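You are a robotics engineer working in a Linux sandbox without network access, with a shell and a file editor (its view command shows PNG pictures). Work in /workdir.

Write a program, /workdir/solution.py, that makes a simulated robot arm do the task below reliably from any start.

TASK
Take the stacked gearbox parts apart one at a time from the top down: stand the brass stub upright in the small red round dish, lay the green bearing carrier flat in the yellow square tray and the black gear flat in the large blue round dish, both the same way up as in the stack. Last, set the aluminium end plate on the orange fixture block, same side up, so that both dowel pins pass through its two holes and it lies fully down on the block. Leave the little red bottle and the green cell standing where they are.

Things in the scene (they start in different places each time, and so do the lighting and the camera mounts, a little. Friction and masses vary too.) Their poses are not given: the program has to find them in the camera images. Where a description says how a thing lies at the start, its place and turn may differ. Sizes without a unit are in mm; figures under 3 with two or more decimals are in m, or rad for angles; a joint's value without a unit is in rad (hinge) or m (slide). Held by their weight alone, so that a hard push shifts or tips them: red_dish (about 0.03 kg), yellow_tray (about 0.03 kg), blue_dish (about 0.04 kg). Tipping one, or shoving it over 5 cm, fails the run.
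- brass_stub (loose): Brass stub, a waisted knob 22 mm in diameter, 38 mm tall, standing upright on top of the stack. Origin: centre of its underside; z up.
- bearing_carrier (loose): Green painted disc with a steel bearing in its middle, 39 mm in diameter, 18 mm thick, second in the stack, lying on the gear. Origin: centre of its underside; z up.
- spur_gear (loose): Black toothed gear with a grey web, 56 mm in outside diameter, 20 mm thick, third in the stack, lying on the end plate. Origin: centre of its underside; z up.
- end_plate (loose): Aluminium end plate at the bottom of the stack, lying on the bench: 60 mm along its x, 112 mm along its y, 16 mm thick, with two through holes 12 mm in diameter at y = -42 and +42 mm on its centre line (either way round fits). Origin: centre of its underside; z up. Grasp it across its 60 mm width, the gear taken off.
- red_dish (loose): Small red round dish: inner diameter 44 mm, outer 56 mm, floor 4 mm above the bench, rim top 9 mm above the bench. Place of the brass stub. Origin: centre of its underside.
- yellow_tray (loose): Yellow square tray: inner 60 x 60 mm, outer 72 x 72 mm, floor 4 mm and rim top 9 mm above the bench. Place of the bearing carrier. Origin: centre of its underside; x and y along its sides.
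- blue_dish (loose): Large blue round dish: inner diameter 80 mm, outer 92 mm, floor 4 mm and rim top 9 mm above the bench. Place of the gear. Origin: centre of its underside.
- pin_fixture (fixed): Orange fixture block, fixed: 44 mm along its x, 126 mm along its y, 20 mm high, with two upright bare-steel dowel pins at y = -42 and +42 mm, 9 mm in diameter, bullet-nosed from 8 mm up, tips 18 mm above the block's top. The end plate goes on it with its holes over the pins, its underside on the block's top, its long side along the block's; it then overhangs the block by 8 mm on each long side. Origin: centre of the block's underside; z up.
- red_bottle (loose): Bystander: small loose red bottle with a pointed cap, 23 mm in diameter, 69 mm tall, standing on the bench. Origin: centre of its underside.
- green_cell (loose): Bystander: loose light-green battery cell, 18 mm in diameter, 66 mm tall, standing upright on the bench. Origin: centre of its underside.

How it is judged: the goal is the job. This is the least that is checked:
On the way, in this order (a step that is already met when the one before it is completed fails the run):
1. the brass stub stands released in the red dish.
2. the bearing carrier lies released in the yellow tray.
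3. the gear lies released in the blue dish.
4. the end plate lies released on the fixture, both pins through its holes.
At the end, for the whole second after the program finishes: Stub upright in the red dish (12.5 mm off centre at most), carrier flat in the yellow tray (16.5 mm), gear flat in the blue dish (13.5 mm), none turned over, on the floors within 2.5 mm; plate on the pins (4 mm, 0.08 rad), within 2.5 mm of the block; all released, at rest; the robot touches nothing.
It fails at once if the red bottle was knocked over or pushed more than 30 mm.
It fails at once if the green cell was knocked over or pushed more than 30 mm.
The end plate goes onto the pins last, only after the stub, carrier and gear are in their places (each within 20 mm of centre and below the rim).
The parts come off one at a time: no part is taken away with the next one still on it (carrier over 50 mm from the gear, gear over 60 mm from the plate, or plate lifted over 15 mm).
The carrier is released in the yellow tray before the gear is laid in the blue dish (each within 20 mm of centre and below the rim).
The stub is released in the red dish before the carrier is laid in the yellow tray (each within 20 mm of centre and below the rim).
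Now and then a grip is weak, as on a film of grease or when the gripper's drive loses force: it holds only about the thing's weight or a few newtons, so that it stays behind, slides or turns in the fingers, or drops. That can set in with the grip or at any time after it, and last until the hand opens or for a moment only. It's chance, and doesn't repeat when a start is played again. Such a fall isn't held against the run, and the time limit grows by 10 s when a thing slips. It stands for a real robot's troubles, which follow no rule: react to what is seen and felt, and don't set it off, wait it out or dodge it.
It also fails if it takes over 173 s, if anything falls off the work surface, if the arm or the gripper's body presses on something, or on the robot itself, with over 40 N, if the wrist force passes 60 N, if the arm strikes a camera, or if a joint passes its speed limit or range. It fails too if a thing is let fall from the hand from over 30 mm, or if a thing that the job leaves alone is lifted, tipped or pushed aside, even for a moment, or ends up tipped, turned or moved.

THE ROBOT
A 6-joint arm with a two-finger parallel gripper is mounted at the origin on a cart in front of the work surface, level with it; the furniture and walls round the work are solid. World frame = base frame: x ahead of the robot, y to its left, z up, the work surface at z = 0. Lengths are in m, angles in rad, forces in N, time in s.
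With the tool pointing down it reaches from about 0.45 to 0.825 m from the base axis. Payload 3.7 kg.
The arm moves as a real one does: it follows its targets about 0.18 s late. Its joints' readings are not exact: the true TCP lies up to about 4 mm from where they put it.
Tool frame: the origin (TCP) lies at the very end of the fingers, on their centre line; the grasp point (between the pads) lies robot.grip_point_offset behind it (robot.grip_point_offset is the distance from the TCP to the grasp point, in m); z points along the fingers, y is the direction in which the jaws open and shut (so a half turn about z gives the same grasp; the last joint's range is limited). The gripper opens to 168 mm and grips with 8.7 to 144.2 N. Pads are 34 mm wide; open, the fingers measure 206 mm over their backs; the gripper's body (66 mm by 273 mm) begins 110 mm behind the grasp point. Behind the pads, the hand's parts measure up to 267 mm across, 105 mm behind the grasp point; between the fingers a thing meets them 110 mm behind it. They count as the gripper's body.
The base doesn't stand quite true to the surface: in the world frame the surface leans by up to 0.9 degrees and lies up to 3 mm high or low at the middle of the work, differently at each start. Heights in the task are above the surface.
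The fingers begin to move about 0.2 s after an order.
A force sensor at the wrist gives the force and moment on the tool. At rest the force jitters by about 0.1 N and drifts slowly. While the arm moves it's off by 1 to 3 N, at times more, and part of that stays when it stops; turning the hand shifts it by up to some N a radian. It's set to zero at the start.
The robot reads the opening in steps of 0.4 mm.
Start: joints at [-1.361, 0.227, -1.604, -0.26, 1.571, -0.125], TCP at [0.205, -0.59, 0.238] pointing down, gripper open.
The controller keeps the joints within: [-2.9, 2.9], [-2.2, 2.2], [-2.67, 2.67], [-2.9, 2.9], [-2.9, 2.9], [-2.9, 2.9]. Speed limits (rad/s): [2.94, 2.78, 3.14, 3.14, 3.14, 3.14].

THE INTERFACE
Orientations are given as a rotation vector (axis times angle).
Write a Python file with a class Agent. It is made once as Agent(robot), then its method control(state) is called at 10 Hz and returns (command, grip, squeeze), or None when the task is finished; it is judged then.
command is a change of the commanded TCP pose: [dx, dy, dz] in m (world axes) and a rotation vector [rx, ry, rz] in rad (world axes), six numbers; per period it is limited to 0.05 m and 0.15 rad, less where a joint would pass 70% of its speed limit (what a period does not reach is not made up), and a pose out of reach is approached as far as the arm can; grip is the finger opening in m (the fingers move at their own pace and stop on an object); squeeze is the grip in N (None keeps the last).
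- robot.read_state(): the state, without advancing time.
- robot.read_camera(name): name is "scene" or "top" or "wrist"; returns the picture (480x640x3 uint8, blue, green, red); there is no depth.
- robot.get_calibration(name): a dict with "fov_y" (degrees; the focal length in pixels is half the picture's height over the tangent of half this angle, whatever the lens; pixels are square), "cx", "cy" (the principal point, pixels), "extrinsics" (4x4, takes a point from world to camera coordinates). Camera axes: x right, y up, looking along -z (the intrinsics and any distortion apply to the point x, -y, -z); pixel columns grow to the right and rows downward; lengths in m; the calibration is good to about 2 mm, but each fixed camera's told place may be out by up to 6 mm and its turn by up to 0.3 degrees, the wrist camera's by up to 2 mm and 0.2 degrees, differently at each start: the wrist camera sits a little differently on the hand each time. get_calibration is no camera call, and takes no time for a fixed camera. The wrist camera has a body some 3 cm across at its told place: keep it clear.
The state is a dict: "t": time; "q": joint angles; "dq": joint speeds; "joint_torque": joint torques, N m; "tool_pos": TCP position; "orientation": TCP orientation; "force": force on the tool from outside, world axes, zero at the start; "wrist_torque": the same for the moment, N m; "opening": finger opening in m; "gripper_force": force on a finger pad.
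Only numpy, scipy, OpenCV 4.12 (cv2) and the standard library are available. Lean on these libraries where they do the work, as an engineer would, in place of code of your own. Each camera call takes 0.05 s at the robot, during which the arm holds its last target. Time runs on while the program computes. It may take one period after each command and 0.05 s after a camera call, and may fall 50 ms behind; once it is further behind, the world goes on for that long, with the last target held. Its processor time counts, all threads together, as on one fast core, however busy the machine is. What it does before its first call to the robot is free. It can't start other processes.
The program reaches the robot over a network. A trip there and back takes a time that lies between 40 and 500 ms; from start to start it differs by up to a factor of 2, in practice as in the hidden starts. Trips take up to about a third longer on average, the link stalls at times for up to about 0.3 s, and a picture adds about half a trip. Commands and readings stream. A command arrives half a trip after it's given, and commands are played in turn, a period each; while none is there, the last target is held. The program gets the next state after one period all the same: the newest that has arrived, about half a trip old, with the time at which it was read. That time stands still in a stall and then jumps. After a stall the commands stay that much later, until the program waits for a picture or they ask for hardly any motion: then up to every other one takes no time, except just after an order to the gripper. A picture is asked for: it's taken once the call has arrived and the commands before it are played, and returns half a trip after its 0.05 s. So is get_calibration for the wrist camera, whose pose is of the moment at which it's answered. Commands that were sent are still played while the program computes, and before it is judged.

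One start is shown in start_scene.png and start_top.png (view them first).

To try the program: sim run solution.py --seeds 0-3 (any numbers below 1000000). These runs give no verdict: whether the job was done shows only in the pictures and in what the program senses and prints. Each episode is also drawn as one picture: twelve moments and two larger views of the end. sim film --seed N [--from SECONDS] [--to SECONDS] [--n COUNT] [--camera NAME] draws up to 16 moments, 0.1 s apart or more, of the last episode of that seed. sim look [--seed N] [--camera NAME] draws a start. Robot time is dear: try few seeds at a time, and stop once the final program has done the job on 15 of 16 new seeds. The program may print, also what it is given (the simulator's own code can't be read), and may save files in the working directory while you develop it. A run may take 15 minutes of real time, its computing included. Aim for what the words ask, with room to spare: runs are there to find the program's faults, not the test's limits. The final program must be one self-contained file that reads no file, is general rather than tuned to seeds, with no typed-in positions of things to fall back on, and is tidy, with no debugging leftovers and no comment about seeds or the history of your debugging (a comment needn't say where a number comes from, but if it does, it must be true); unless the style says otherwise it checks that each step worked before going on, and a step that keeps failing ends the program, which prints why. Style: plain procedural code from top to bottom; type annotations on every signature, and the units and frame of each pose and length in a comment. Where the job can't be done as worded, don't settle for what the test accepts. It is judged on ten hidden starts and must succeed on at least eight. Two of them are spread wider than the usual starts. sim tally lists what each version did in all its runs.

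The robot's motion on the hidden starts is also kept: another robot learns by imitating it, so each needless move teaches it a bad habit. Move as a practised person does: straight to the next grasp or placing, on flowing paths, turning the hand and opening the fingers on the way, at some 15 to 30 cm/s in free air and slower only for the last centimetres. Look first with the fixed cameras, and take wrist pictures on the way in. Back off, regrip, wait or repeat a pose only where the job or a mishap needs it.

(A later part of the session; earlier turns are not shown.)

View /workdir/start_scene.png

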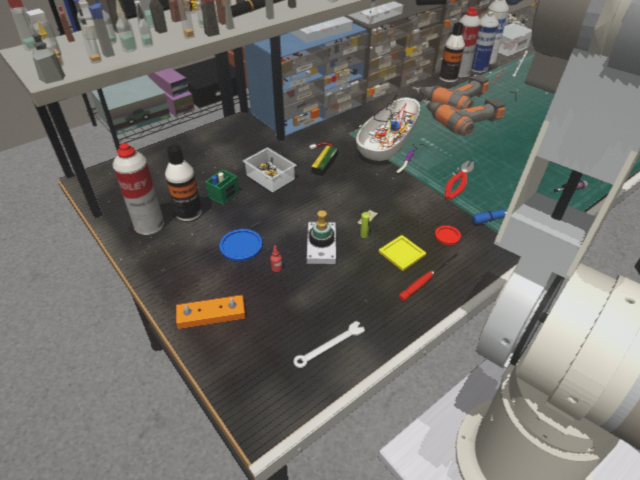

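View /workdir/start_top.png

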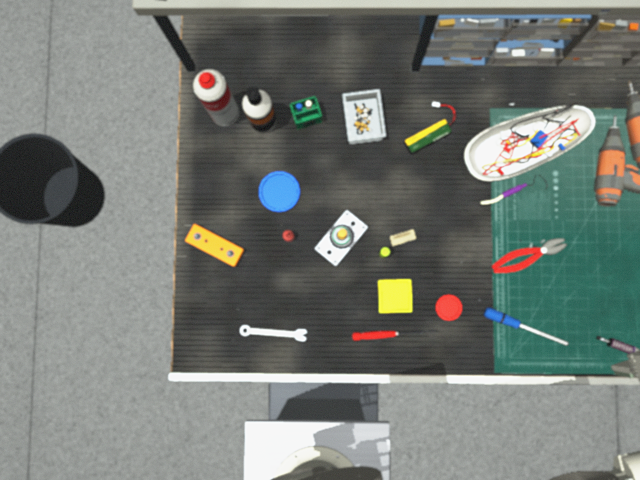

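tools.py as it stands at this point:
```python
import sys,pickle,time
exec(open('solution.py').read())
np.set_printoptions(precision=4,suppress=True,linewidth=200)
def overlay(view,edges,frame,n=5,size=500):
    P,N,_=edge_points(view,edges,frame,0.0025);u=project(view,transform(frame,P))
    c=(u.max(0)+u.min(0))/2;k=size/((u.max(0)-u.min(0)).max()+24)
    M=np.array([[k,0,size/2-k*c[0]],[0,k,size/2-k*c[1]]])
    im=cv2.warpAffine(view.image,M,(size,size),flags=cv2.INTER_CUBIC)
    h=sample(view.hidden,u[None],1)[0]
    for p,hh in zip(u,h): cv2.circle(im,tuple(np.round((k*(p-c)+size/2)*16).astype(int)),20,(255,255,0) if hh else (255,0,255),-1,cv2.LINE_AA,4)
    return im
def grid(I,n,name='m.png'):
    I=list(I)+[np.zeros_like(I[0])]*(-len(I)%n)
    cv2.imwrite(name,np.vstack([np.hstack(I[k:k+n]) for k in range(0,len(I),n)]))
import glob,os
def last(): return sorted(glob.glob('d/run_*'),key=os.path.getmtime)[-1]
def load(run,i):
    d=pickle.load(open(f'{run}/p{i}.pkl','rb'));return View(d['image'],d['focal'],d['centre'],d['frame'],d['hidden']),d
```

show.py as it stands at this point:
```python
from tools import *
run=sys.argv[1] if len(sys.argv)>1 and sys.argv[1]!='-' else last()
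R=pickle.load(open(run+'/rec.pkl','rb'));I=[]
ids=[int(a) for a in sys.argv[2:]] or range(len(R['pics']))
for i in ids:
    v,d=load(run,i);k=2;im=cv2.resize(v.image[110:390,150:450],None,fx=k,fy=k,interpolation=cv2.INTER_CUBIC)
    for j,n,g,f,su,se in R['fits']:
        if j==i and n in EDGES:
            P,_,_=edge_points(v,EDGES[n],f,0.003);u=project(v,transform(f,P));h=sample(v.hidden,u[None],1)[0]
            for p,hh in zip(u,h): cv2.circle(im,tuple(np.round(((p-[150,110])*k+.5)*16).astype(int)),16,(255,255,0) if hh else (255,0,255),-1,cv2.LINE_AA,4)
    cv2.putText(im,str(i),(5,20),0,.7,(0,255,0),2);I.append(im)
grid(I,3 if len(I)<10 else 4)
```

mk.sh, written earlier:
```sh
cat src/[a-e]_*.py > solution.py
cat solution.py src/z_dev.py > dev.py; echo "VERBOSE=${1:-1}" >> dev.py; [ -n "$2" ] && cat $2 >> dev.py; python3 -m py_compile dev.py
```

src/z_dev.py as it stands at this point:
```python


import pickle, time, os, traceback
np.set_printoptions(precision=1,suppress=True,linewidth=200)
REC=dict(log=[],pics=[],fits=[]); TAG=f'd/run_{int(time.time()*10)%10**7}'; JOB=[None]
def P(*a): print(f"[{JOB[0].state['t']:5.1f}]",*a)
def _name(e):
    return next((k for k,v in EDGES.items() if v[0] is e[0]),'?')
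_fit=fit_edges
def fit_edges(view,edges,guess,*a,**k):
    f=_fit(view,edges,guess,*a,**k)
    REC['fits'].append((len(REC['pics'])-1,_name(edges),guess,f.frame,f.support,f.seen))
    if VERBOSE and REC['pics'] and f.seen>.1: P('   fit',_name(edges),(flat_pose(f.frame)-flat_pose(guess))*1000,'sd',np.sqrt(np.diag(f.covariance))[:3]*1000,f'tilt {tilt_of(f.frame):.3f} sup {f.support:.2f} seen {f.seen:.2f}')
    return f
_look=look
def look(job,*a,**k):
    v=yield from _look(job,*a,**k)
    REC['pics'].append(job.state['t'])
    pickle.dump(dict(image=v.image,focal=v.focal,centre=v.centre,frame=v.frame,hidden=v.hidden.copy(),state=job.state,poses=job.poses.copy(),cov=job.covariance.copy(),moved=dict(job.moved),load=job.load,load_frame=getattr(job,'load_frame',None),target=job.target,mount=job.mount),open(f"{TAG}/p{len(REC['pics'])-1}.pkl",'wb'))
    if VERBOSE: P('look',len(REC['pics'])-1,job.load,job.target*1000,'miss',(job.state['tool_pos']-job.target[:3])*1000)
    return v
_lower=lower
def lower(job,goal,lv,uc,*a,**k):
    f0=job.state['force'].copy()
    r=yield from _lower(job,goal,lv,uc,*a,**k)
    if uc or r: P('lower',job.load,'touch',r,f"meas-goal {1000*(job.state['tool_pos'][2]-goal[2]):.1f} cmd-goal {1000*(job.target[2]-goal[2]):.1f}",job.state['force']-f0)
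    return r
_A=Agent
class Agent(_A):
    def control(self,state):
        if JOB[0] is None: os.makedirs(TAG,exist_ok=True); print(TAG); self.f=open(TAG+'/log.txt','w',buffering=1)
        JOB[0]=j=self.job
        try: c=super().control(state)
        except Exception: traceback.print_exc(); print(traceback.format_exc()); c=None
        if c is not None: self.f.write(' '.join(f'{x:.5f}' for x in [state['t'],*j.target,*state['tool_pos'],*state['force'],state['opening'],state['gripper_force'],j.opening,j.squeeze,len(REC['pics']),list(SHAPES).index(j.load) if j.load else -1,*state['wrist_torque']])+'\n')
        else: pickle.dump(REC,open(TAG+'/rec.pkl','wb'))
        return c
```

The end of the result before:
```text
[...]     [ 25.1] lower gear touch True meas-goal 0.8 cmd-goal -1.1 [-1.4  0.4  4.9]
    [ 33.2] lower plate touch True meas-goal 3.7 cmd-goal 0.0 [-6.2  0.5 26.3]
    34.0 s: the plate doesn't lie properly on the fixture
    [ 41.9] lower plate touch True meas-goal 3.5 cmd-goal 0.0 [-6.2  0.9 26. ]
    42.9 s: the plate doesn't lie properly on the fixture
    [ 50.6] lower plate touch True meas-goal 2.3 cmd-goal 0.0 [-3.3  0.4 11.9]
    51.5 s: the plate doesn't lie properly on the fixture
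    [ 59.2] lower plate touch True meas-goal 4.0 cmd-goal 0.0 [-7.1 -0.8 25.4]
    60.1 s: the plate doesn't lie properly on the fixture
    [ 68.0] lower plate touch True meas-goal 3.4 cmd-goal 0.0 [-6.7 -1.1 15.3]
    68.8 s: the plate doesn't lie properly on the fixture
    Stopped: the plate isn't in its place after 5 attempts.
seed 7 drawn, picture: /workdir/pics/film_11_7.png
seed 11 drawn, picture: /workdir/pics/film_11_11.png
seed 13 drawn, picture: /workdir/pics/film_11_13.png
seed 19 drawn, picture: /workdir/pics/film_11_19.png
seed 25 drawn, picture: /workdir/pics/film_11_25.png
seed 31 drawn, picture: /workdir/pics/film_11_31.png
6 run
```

```bash
cd /workdir; sed -i "s#TAG=f'd/run_{int(time.time()\*10)%10\*\*7}'#TAG='d/run_'+os.urandom(3).hex()#" src/z_dev.py; cat > fits.py <<'E'
from tools import *
np.set_printoptions(precision=1,suppress=True)
run=sys.argv[1];R=pickle.load(open(run+'/rec.pkl','rb'));ids=[int(a) for a in sys.argv[2:]] or range(len(R['pics']))
for i in ids:
    v,d=load(run,i);print('look',i,round(d['state']['t'],1),d['load'],d['target']*1000,'z',d['poses'][:5,2]*1000,'sd',np.sqrt(np.diag(d['cov']))[2:20:4]*1000)
    for j,n,g,f,su,se in R['fits']:
        if j==i and se>.1: print('    ',n,flat_pose(f)*1000,(flat_pose(f)-flat_pose(g))*1000,f'tilt {tilt_of(f):.3f} {su:.2f} {se:.2f}')
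E
cat > lg.sh <<'E'
awk -v a=$2 -v b=$3 '$1>a&&$1<b{printf "%.2f cmd %.1f %.1f %.1f %.2f %.2f | %.1f %.1f %.1f F %.1f %.1f %.1f op %.1f gf %.1f ord %.0f %d\n",$1,$2*1000,$3*1000,$4*1000,$5,$6,$7*1000,$8*1000,$9*1000,$10,$11,$12,$13*1000,$14,$15*1000,$16}' $1/log.txt
E
python3 fits.py d/run_2183839 0 1 2 3 4 5 6 7 8 9 10 11 12; sh lg.sh d/run_2183839 15 18;  sh lg.sh d/run_2183839 31.5 34; python3 show.py d/run_2183839 0 1 2 3 4 5 6 7 9 10 11 12
```

View /workdir/m.png

```text
look 0 4.0 None [ 589.7 -190.9  138.6 -313.3    0. ] z [0. 0. 0. 0. 0.] sd [4.3 4.8 4.4 4.1 4.6]
     plate [ 582.4 -192.6   -0.4 2290.1] [-7.3 -1.7 -0.4  6.4] tilt 0.001 0.91 0.79
     red dish [ 538.4 -273.9    1.8    1.2] [ 1.   0.3  2.2 -0.1] tilt 0.001 1.00 0.99
     stub [ 587.1 -192.9   53.6 2287.8] [ 4.5 -0.4 -0.2 -0.5] tilt 0.002 0.86 0.86
look 1 7.6 stub [ 538.3 -274.4   50.7 -467.3    0. ] z [-0.2 -0.  -0.3 -0.3 -0.3] sd [1.3 1.7 2.7 2.5 3.7]
     stub [ 537.8 -276.4   39.2 -467.7] [-0.5 -2.3 -0.3 -0.6] tilt 0.002 1.00 0.33
     red dish [ 536.8 -274.3   -2.3    1.3] [-0.9 -0.2 -2.3 -0. ] tilt 0.000 1.00 0.42
     plate [ 581.5 -193.7    0.  2285.2] [-1.  -1.1  0.6 -3.1] tilt 0.004 0.73 0.58
look 2 9.5 None [ 537.9 -273.    14.4 -467.3    0. ] z [-0.6 -0.7 -0.3 -0.3 -0.2] sd [1.2 1.4 2.7 2.5 3.7]
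     stub [ 536.  -274.4    0.1 -468.9] [-1.   0.2 -3.2 -1.2] tilt 0.007 0.74 0.74
look 3 11.3 None [ 582.6 -192.6   83.5 -316.9    0. ] z [-0.6 -0.7 -0.3 -0.3 -0.2] sd [1.2 1.4 2.7 2.5 3.7]
     plate [ 582.6 -192.7    0.1 2290.6] [-0.  -0.1  0.7  2.3] tilt 0.001 0.78 0.60
     red dish [ 538.9 -273.7    2.8    1.6] [ 1.8  0.9  3.3 -0. ] tilt 0.002 1.00 0.79
     carrier [ 586.1 -191.    35.8 2289.7] [ 3.5  1.6 -0.1  0.1] tilt 0.001 1.00 1.00
look 4 14.8 carrier [687.7 -14.1  50.8 -22.4   0. ] z [-0.1 -0.2  0.  -0.   0. ] sd [0.8 1.1 2.5 2.3 3.5]
     carrier [687.4 -17.5  39.9 -25.9] [-0.  -2.1 -0.2 -1.6] tilt 0.001 1.00 0.63
     tray [687.  -16.2  -0.6 317.4] [-0.1 -2.1 -0.6  5.7] tilt 0.001 1.00 0.47
look 5 18.1 None [687.7 -14.6   6.5 -22.4   0. ] z [-0.2 -0.1 -0.5 -0.3 -0.3] sd [0.7 1.1 1.4 1.8 3.2]
     carrier [687.  -16.4   2.  -26. ] [-0.  -0.3 -1.5 -0. ] tilt 0.005 1.00 0.94
look 6 20.3 None [ 582.6 -192.7   65.8 -320.6    0. ] z [-0.2 -0.1 -0.5 -0.3 -0.3] sd [0.7 1.1 1.4 1.8 3.2]
     plate [ 582.1 -193.8   -0.2 2288.3] [-0.5 -1.1  0.  -1.6] tilt 0.001 0.76 0.59
     red dish [ 538.8 -274.4    4.1    2.6] [ 1.4  0.2  4.2 -0.1] tilt 0.001 1.00 0.64
     gear [ 583.7 -192.7   15.9 2289.1] [ 1.3  0.5 -0.1 -0. ] tilt 0.001 1.00 1.00
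look 7 23.7 gear [555.   -4.2  49.5  -9.3   0. ] z [-0.   0.4 -0.6 -0.4 -0.5] sd [0.6 0.9 1.3 1.8 3.2]
     gear [554.8  -7.3  38.6 -15.4] [ 0.4 -2.  -0.2 -4.3] tilt 0.002 1.00 0.77
     blue dish [554.   -5.3   0.3   2.6] [-0.4 -1.1  0.8 -0. ] tilt 0.000 1.00 0.45
     bottle [562.9  96.4 -13.4   2.6] [ -4.8   4.3 -13.2  -0. ] tilt 0.000 0.73 0.73
look 8 26.0 None [554.2  -3.8  14.   -9.3   0. ] z [ 0.   0.4 -0.5  0.   0.3] sd [0.5 0.9 1.2 1.1 2.3]
     gear [554.3  -5.6   3.3 -15.4] [ 0.3 -0.3 -0.7 -0. ] tilt 0.015 1.00 0.84
look 9 28.2 None [ 579.1 -189.5   46.3 -852.5    0. ] z [ 0.   0.4 -0.5  0.   0.3] sd [0.5 0.9 1.2 1.1 2.3]
     plate [ 581.6 -193.    -1.3 2287.4] [-0.7  0.2 -1.3 -1.7] tilt 0.000 0.73 0.53
     red dish [ 536.9 -274.4   -0.1    3. ] [-0.5  0.2 -0.2  0.5] tilt 0.001 1.00 1.00
look 10 32.2 plate [  448.    102.6    61.3 -1570.3     0. ] z [-0.4  0.1 -0.6 -0.1  0.3] sd [0.5 0.8 1.2 1.1 2.3]
     plate [  447.     98.2    57.9 -1572.1] [-1.6  1.   2.  -0.8] tilt 0.053 0.65 0.28
     fixture [ 447.2   86.7   -1.7 1568. ] [-0.9  0.3 -2.  -3.3] tilt 0.000 0.98 0.21
     blue dish [552.6  -3.4  -0.5  -0.4] [-1.2  1.8 -0.  -2.6] tilt 0.001 0.92 0.50
     bottle [569.7  95.  -11.2   2.1] [  2.5   2.8 -10.4  -0. ] tilt 0.001 0.81 0.81
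look 11 34.0 None [  448.6    89.9    22.5 -1570.6     0. ] z [-0.4  0.1 -0.7 -0.5 -0.6] sd [0.5 0.8 1.2 0.9 1.7]
     plate [  449.     86.8    25.2 -1573.1] [ 1.9  0.2  5.8 -0.7] tilt 0.083 0.86 0.44
look 12 35.8 None [  447.1    86.6   148.9 -1570.6     0. ] z [-0.4  0.1 -0.7 -0.5 -0.6] sd [0.5 0.8 1.2 0.9 1.7]
     plate [  448.5    85.7    22.3 -1571.1] [ 1.4 -0.9  3.   1.3] tilt 0.014 0.83 0.83
15.02 cmd 687.7 -14.6 30.0 -0.02 0.00 | 687.8 -15.1 50.2 F 0.8 -1.0 -0.8 op 37.4 gf 30.0 ord 0 10
15.10 cmd 687.7 -14.6 23.1 -0.02 0.00 | 687.8 -14.9 50.0 F 0.4 -0.9 -0.5 op 38.2 gf 9.8 ord 0 10
15.21 cmd 687.7 -14.6 18.2 -0.02 0.00 | 687.8 -14.8 49.5 F 0.2 -0.7 -0.8 op 38.2 gf 10.0 ord 0 10
15.31 cmd 687.7 -14.6 15.9 -0.02 0.00 | 689.0 -14.9 47.5 F 1.1 -1.2 1.4 op 38.2 gf 10.0 ord 0 10
15.42 cmd 687.7 -14.6 15.1 -0.02 0.00 | 689.0 -14.9 40.3 F 1.4 -0.1 0.8 op 38.2 gf 8.8 ord 0 10
15.49 cmd 687.7 -14.6 14.5 -0.02 0.00 | 688.1 -14.8 33.2 F 0.5 -0.3 -1.4 op 38.2 gf 8.8 ord 0 10
15.62 cmd 687.7 -14.6 14.5 -0.02 0.00 | 687.1 -14.6 23.0 F 0.7 -1.5 -1.4 op 38.2 gf 8.8 ord 0 10
15.70 cmd 687.7 -14.6 14.5 -0.02 0.00 | 687.0 -14.6 18.6 F 1.2 -1.0 -1.3 op 38.2 gf 8.8 ord 0 10
15.78 cmd 687.7 -14.6 14.2 -0.02 0.00 | 687.3 -14.6 16.2 F 1.6 -0.7 -1.2 op 38.2 gf 8.8 ord 0 10
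15.91 cmd 687.7 -14.6 13.4 -0.02 0.00 | 687.8 -14.7 15.0 F 1.0 -0.2 -0.4 op 38.2 gf 8.8 ord 0 10
16.02 cmd 687.7 -14.6 12.6 -0.02 0.00 | 688.1 -14.9 14.6 F 0.9 -0.4 -0.4 op 38.2 gf 8.8 ord 0 10
16.11 cmd 687.7 -14.6 12.3 -0.02 0.00 | 688.0 -15.0 14.3 F 0.7 -0.7 0.4 op 38.2 gf 8.8 ord 0 10
16.21 cmd 687.7 -14.6 12.2 -0.02 0.00 | 688.1 -15.1 14.2 F 0.7 -0.6 1.1 op 38.2 gf 8.8 ord 0 10
16.32 cmd 687.7 -14.6 11.9 -0.02 0.00 | 688.2 -15.1 13.9 F 0.8 -0.4 1.0 op 38.2 gf 8.8 ord 0 10
16.41 cmd 687.7 -14.6 11.2 -0.02 0.00 | 688.1 -15.1 13.2 F 1.0 -0.8 1.2 op 38.5 gf 8.8 ord 0 10
16.50 cmd 687.7 -14.6 10.4 -0.02 0.00 | 687.9 -15.1 12.3 F 1.4 -0.3 1.1 op 38.5 gf 8.8 ord 0 10
16.60 cmd 687.7 -14.6 9.6 -0.02 0.00 | 687.7 -15.1 11.5 F 1.1 -0.4 1.0 op 38.5 gf 8.8 ord 0 10
16.72 cmd 687.7 -14.6 9.3 -0.02 0.00 | 687.7 -15.1 11.3 F 1.1 -0.2 1.3 op 38.5 gf 8.8 ord 0 10
16.80 cmd 687.7 -14.6 9.1 -0.02 0.00 | 687.8 -15.1 11.1 F 1.3 0.0 1.1 op 38.5 gf 8.8 ord 0 10
16.91 cmd 687.7 -14.6 8.7 -0.02 0.00 | 687.9 -15.1 10.7 F 1.7 -0.3 1.7 op 38.5 gf 8.8 ord 0 10
17.02 cmd 687.7 -14.6 7.8 -0.02 0.00 | 687.8 -15.1 9.8 F 1.4 -0.6 1.1 op 38.5 gf 8.8 ord 0 10
17.12 cmd 687.7 -14.6 7.5 -0.02 0.00 | 687.7 -15.1 8.9 F 1.2 -1.0 0.8 op 38.5 gf 8.8 ord 0 10
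17.20 cmd 687.7 -14.6 7.5 -0.02 0.00 | 687.7 -15.1 8.5 F 0.9 -0.7 1.3 op 38.5 gf 8.8 ord 0 10
17.32 cmd 687.7 -14.6 7.5 -0.02 0.00 | 687.7 -15.1 8.2 F 0.7 -0.1 1.3 op 38.5 gf 8.8 ord 53 10
17.42 cmd 687.7 -14.6 7.5 -0.02 0.00 | 687.8 -15.1 7.9 F 0.8 -0.1 1.5 op 38.5 gf 8.8 ord 53 10
17.52 cmd 687.7 -14.6 7.5 -0.02 0.00 | 687.8 -15.1 7.3 F 1.0 -0.4 1.3 op 38.5 gf 8.8 ord 53 10
17.62 cmd 687.7 -14.6 7.5 -0.02 0.00 | 687.7 -15.1 6.7 F 1.1 -0.8 1.2 op 38.5 gf 8.8 ord 53 10
17.65 cmd 687.7 -14.6 9.3 -0.02 0.00 | 687.7 -15.1 6.6 F 0.8 -0.8 1.4 op 38.5 gf 8.8 ord 53 10
31.52 cmd 448.0 102.6 61.3 -1.57 0.00 | 461.9 73.8 72.2 F -0.1 1.9 -4.5 op 59.8 gf 30.0 ord 0 30
31.62 cmd 448.0 102.6 61.3 -1.57 0.00 | 454.8 88.8 67.6 F 0.1 1.4 -3.2 op 59.8 gf 30.0 ord 0 30
31.72 cmd 448.1 100.6 57.3 -1.57 0.00 | 450.9 96.6 64.4 F 0.0 1.8 -3.7 op 59.8 gf 30.0 ord 0 11
32.27 cmd 448.4 95.4 50.9 -1.57 0.00 | 448.4 101.7 61.2 F 1.0 0.4 -2.4 op 59.8 gf 30.0 ord 0 11
32.37 cmd 448.6 91.1 41.4 -1.57 0.00 | 448.2 101.8 61.1 F 0.8 0.5 -2.7 op 59.8 gf 30.0 ord 0 11
32.48 cmd 448.6 89.9 33.8 -1.57 0.00 | 448.2 101.9 61.0 F 0.7 0.5 -2.7 op 59.8 gf 11.3 ord 0 11
32.56 cmd 448.6 89.9 28.1 -1.57 0.00 | 448.6 102.0 60.7 F 1.3 0.9 -1.7 op 59.8 gf 11.3 ord 0 11
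32.67 cmd 448.6 89.9 24.6 -1.57 0.00 | 448.8 100.6 57.8 F 0.4 1.2 -1.9 op 59.8 gf 11.3 ord 0 11
32.78 cmd 448.6 89.9 23.9 -1.57 0.00 | 449.1 96.0 51.0 F 0.3 0.2 -2.0 op 59.8 gf 11.3 ord 0 11
32.87 cmd 448.6 89.9 23.1 -1.57 0.00 | 448.9 92.6 44.0 F 1.2 0.3 -1.9 op 59.8 gf 11.3 ord 0 11
32.97 cmd 448.6 89.9 22.8 -1.57 0.00 | 448.1 90.2 35.4 F -0.1 0.4 -3.3 op 59.8 gf 11.3 ord 0 11
33.08 cmd 448.6 89.9 22.8 -1.57 0.00 | 447.6 89.5 28.5 F -0.1 1.1 -2.8 op 59.8 gf 11.3 ord 0 11
33.17 cmd 448.6 89.9 22.8 -1.57 0.00 | 449.6 89.5 26.5 F -5.4 0.9 23.7 op 59.8 gf 11.4 ord 74 11
33.27 cmd 448.6 89.9 22.8 -1.57 0.00 | 450.6 89.5 25.6 F -8.9 0.3 24.5 op 59.8 gf 11.5 ord 74 11
33.38 cmd 448.6 89.9 22.8 -1.57 0.00 | 450.6 89.5 24.8 F -8.2 -0.1 24.0 op 59.8 gf 11.5 ord 74 11
33.48 cmd 448.6 89.9 22.8 -1.57 0.00 | 450.6 89.5 24.2 F -8.9 0.2 24.0 op 59.8 gf 11.5 ord 74 11
33.57 cmd 448.5 89.6 25.3 -1.57 0.00 | 450.6 89.5 24.1 F -9.7 0.2 25.5 op 59.8 gf 11.5 ord 74 11
```

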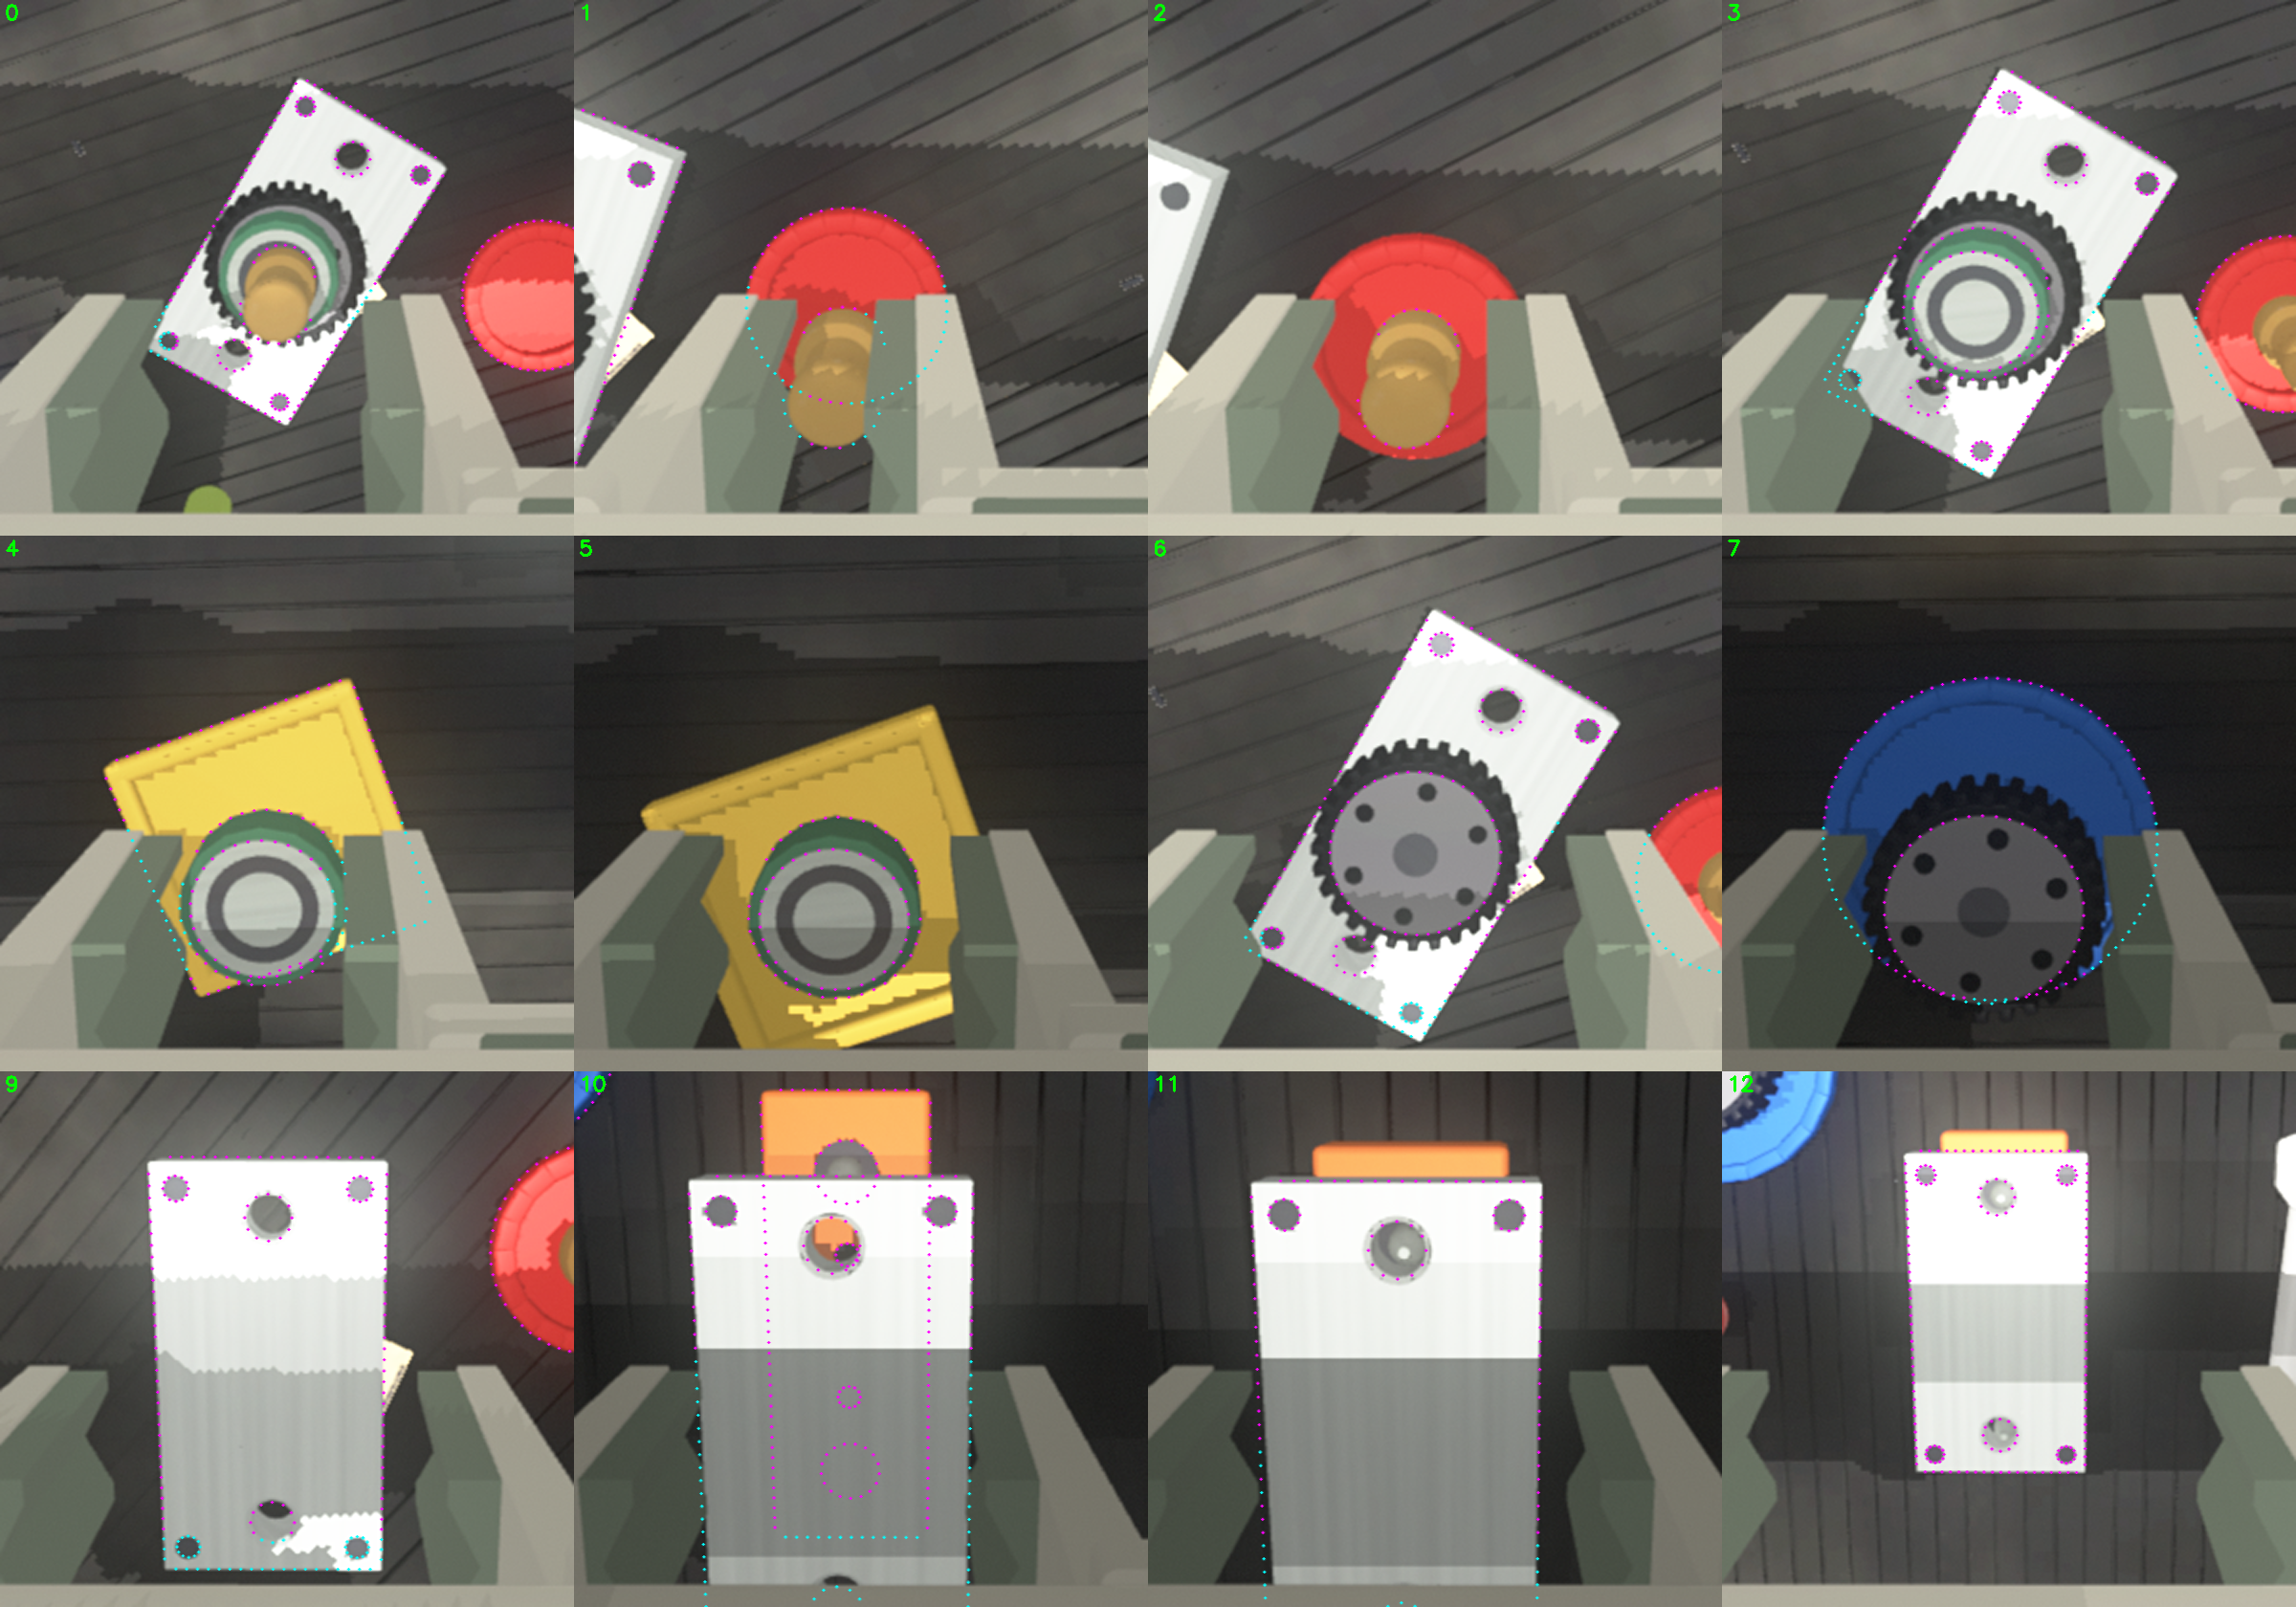

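```bash
cd /workdir; sh lg.sh d/run_2182609 21.8 27.5 | awk 'NR%2'; cat > hook1.py <<'E'
def glide(job,goal,T):
    s=job.target.copy();yield from follow(job,s+progress(T)[:,None]*(np.array(goal)-s))
SPOT={'stub':(0.60,0.02),'carrier':(0.56,-0.06),'gear':(0.50,0.05)}
def place(job,part):
    x,y=SPOT[part];yaw=np.arctan2(y,x)+np.pi/2;b=bench_height(job,np.array([x,y]))
    yield from travel(job,np.array([x,y,.13,yaw,0]),0)
    pitch={'stub':.8,'carrier':1.05,'gear':1.05}[part]
    yield from glide(job,[x,y,.13,yaw,pitch],1.5)
    yield from hold(job,5);P(job.state['q']*100,(job.state['tool_pos']-job.target[:3])*1000)
    g=np.array([x,y,0,yaw,pitch]);low=transform(frame_of(g[:3],hand_rotation(g))@job.load_frame,corners(SHAPES[part]))[:,2].min()
    g[2]=b+max(.008-low,.03)
    yield from glide(job,g,1.);yield from hold(job,5);P(job.state['q']*100,(job.state['tool_pos']-job.target[:3])*1000,job.state['force'])
    job.load=None;job.opening=.09;yield from hold(job,12)
    yield from glide(job,[x,y,.13,yaw,pitch],.6);yield from glide(job,[x,y,.13,yaw,0],1.)
    yield from look(job)
    yield from glide(job,[x,y,.07,yaw,0],.5);yield from look(job)
    yield from glide(job,[x,y,.10,yaw-np.pi/2,0],1.5);yield from look(job)
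    job.moved[part]=flat_frame(np.array([x,y,b,0]))
PLACES.pop('plate')
E
sh mk.sh 0 hook1.py; sim run dev.py --seeds 6; python3 - <<'E'
from tools import *
r=last();grid([load(r,i)[0].image for i in (1,2,3,5,6,7,9,10,11) if os.path.exists(f'{r}/p{i}.pkl')],3)
E
```

View /workdir/m.png

```text
21.81 cmd 624.1 18.9 25.2 0.03 0.00 | 625.3 18.5 57.8 F -0.8 -0.2 1.9 op 72.2 gf 0.0 ord 72 10
22.02 cmd 624.1 18.9 25.2 0.03 0.00 | 623.5 18.8 37.5 F -0.4 -0.0 0.1 op 72.2 gf 0.0 ord 0 30
22.21 cmd 624.1 18.9 25.2 0.03 0.00 | 623.5 18.8 27.0 F 0.1 -0.4 -0.0 op 72.2 gf 0.0 ord 0 30
22.41 cmd 624.1 18.9 25.2 0.03 0.00 | 624.3 18.7 25.5 F -0.4 -0.0 0.3 op 64.7 gf 0.0 ord 0 30
22.58 cmd 623.5 21.3 35.6 0.04 0.00 | 624.5 18.8 25.7 F -0.8 -0.1 2.0 op 55.0 gf 30.0 ord 0 30
22.81 cmd 616.2 50.0 48.1 0.08 0.00 | 624.4 18.8 25.3 F -0.2 -0.2 1.2 op 55.4 gf 12.0 ord 0 30
23.01 cmd 599.6 102.5 48.5 0.16 0.00 | 622.4 19.9 28.2 F -0.3 -1.4 -3.0 op 55.4 gf 12.0 ord 0 30
23.19 cmd 589.3 132.0 48.5 0.21 0.00 | 621.2 34.1 43.7 F 0.9 -2.4 1.2 op 12.3 gf 0.0 ord 0 30
23.42 cmd 588.6 133.8 51.3 0.22 0.00 | 606.5 83.8 48.8 F -0.1 -0.1 0.9 op 0.4 gf 0.0 ord 70 30
23.61 cmd 596.7 107.0 78.5 0.22 0.00 | 593.3 122.2 49.0 F -0.9 1.6 0.8 op 0.4 gf 0.0 ord 100 30
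23.80 cmd 611.9 57.1 118.5 0.22 0.00 | 588.9 133.4 49.3 F 0.2 1.7 0.2 op 0.4 gf 0.0 ord 100 30
24.00 cmd 621.8 24.4 146.5 0.22 0.00 | 591.1 119.8 63.0 F -1.1 2.3 -0.8 op 21.3 gf 0.0 ord 100 30
24.22 cmd 623.5 18.8 150.0 0.22 0.00 | 607.0 75.2 103.5 F -1.3 0.1 0.9 op 54.6 gf 0.0 ord 100 30
24.42 cmd 623.5 18.8 150.0 0.22 0.00 | 619.8 34.4 137.8 F 0.6 -1.6 2.0 op 86.0 gf 0.0 ord 100 30
24.59 cmd 623.3 19.2 146.7 0.22 0.00 | 623.2 20.5 148.3 F 0.9 -0.7 1.5 op 99.5 gf 0.0 ord 100 30
25.28 cmd 622.1 22.0 119.5 0.22 0.00 | 623.5 18.8 149.7 F 0.2 0.4 0.7 op 99.9 gf 0.0 ord 72 30
25.48 cmd 621.4 23.6 81.7 0.22 0.00 | 624.3 18.7 148.8 F -0.2 0.3 1.3 op 99.9 gf 0.0 ord 72 30
25.67 cmd 621.4 23.6 66.1 0.22 0.00 | 624.1 19.7 134.1 F 0.2 0.2 1.4 op 93.5 gf 0.0 ord 72 30
25.85 cmd 621.4 23.6 65.6 0.22 0.00 | 622.4 22.0 101.7 F -0.1 -0.5 0.4 op 73.3 gf 0.0 ord 72 30
26.07 cmd 621.4 23.6 65.6 0.22 0.00 | 620.0 22.9 69.9 F 0.2 -0.1 -1.0 op 72.2 gf 0.0 ord 72 30
26.63 cmd 621.5 23.3 54.9 0.22 0.00 | 621.7 23.3 66.4 F -0.2 0.2 0.3 op 72.2 gf 0.0 ord 72 30
26.84 cmd 621.5 23.2 36.3 0.22 0.00 | 621.7 23.3 65.8 F -0.5 -0.1 1.0 op 72.2 gf 0.0 ord 72 30
27.04 cmd 621.5 23.2 25.5 0.22 0.00 | 622.2 23.3 57.7 F -0.2 -1.8 1.2 op 72.2 gf 0.0 ord 72 30
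27.24 cmd 621.5 23.2 25.5 0.22 0.00 | 621.0 23.4 39.1 F -1.0 0.1 -0.6 op 72.2 gf 0.0 ord 0 30
27.44 cmd 621.5 23.2 25.5 0.22 0.00 | 620.8 23.4 26.5 F 0.0 -0.1 -0.2 op 72.2 gf 0.0 ord 0 30
seed 6: stopped at 46.44 s: the force at the wrist passed 60 N (46.44 s, 0.12 s of it while the program computed)
  peaks (forces smoothed over 0.04 s; joint_speed as a share of its limit): {'wrist_N': 60.43, 'joint_speed': 0.34}
  printed:
    d/run_d91286
    [ 10.0] [  26.8   49.1 -175.5  -44.1   79.9 -124. ] [ 0.2 -0.9 -0.9]
    [ 11.9] [  26.9   70.9 -179.3  -69.6   79.9 -123.9] [ 0.4 -0.5 -0.6] [-2.  -2.4  0.8]
    [ 27.4] [  21.7   51.4 -173.2  -17.2   60.6  -97.9] [ 0.1 -0.5 -0.4]
    [ 29.3] [  21.7   73.1 -176.6  -42.1   60.5  -97.7] [ 0.4 -0.5 -0. ] [-2.  -2.6  0.1]
    [ 45.0] [  45.7   38.1 -191.3  -17.8   62.4  -92.8] [ 0.  -0.5 -1.3]
seed 6 drawn, picture: /workdir/pics/film_12_6.png
1 run
```

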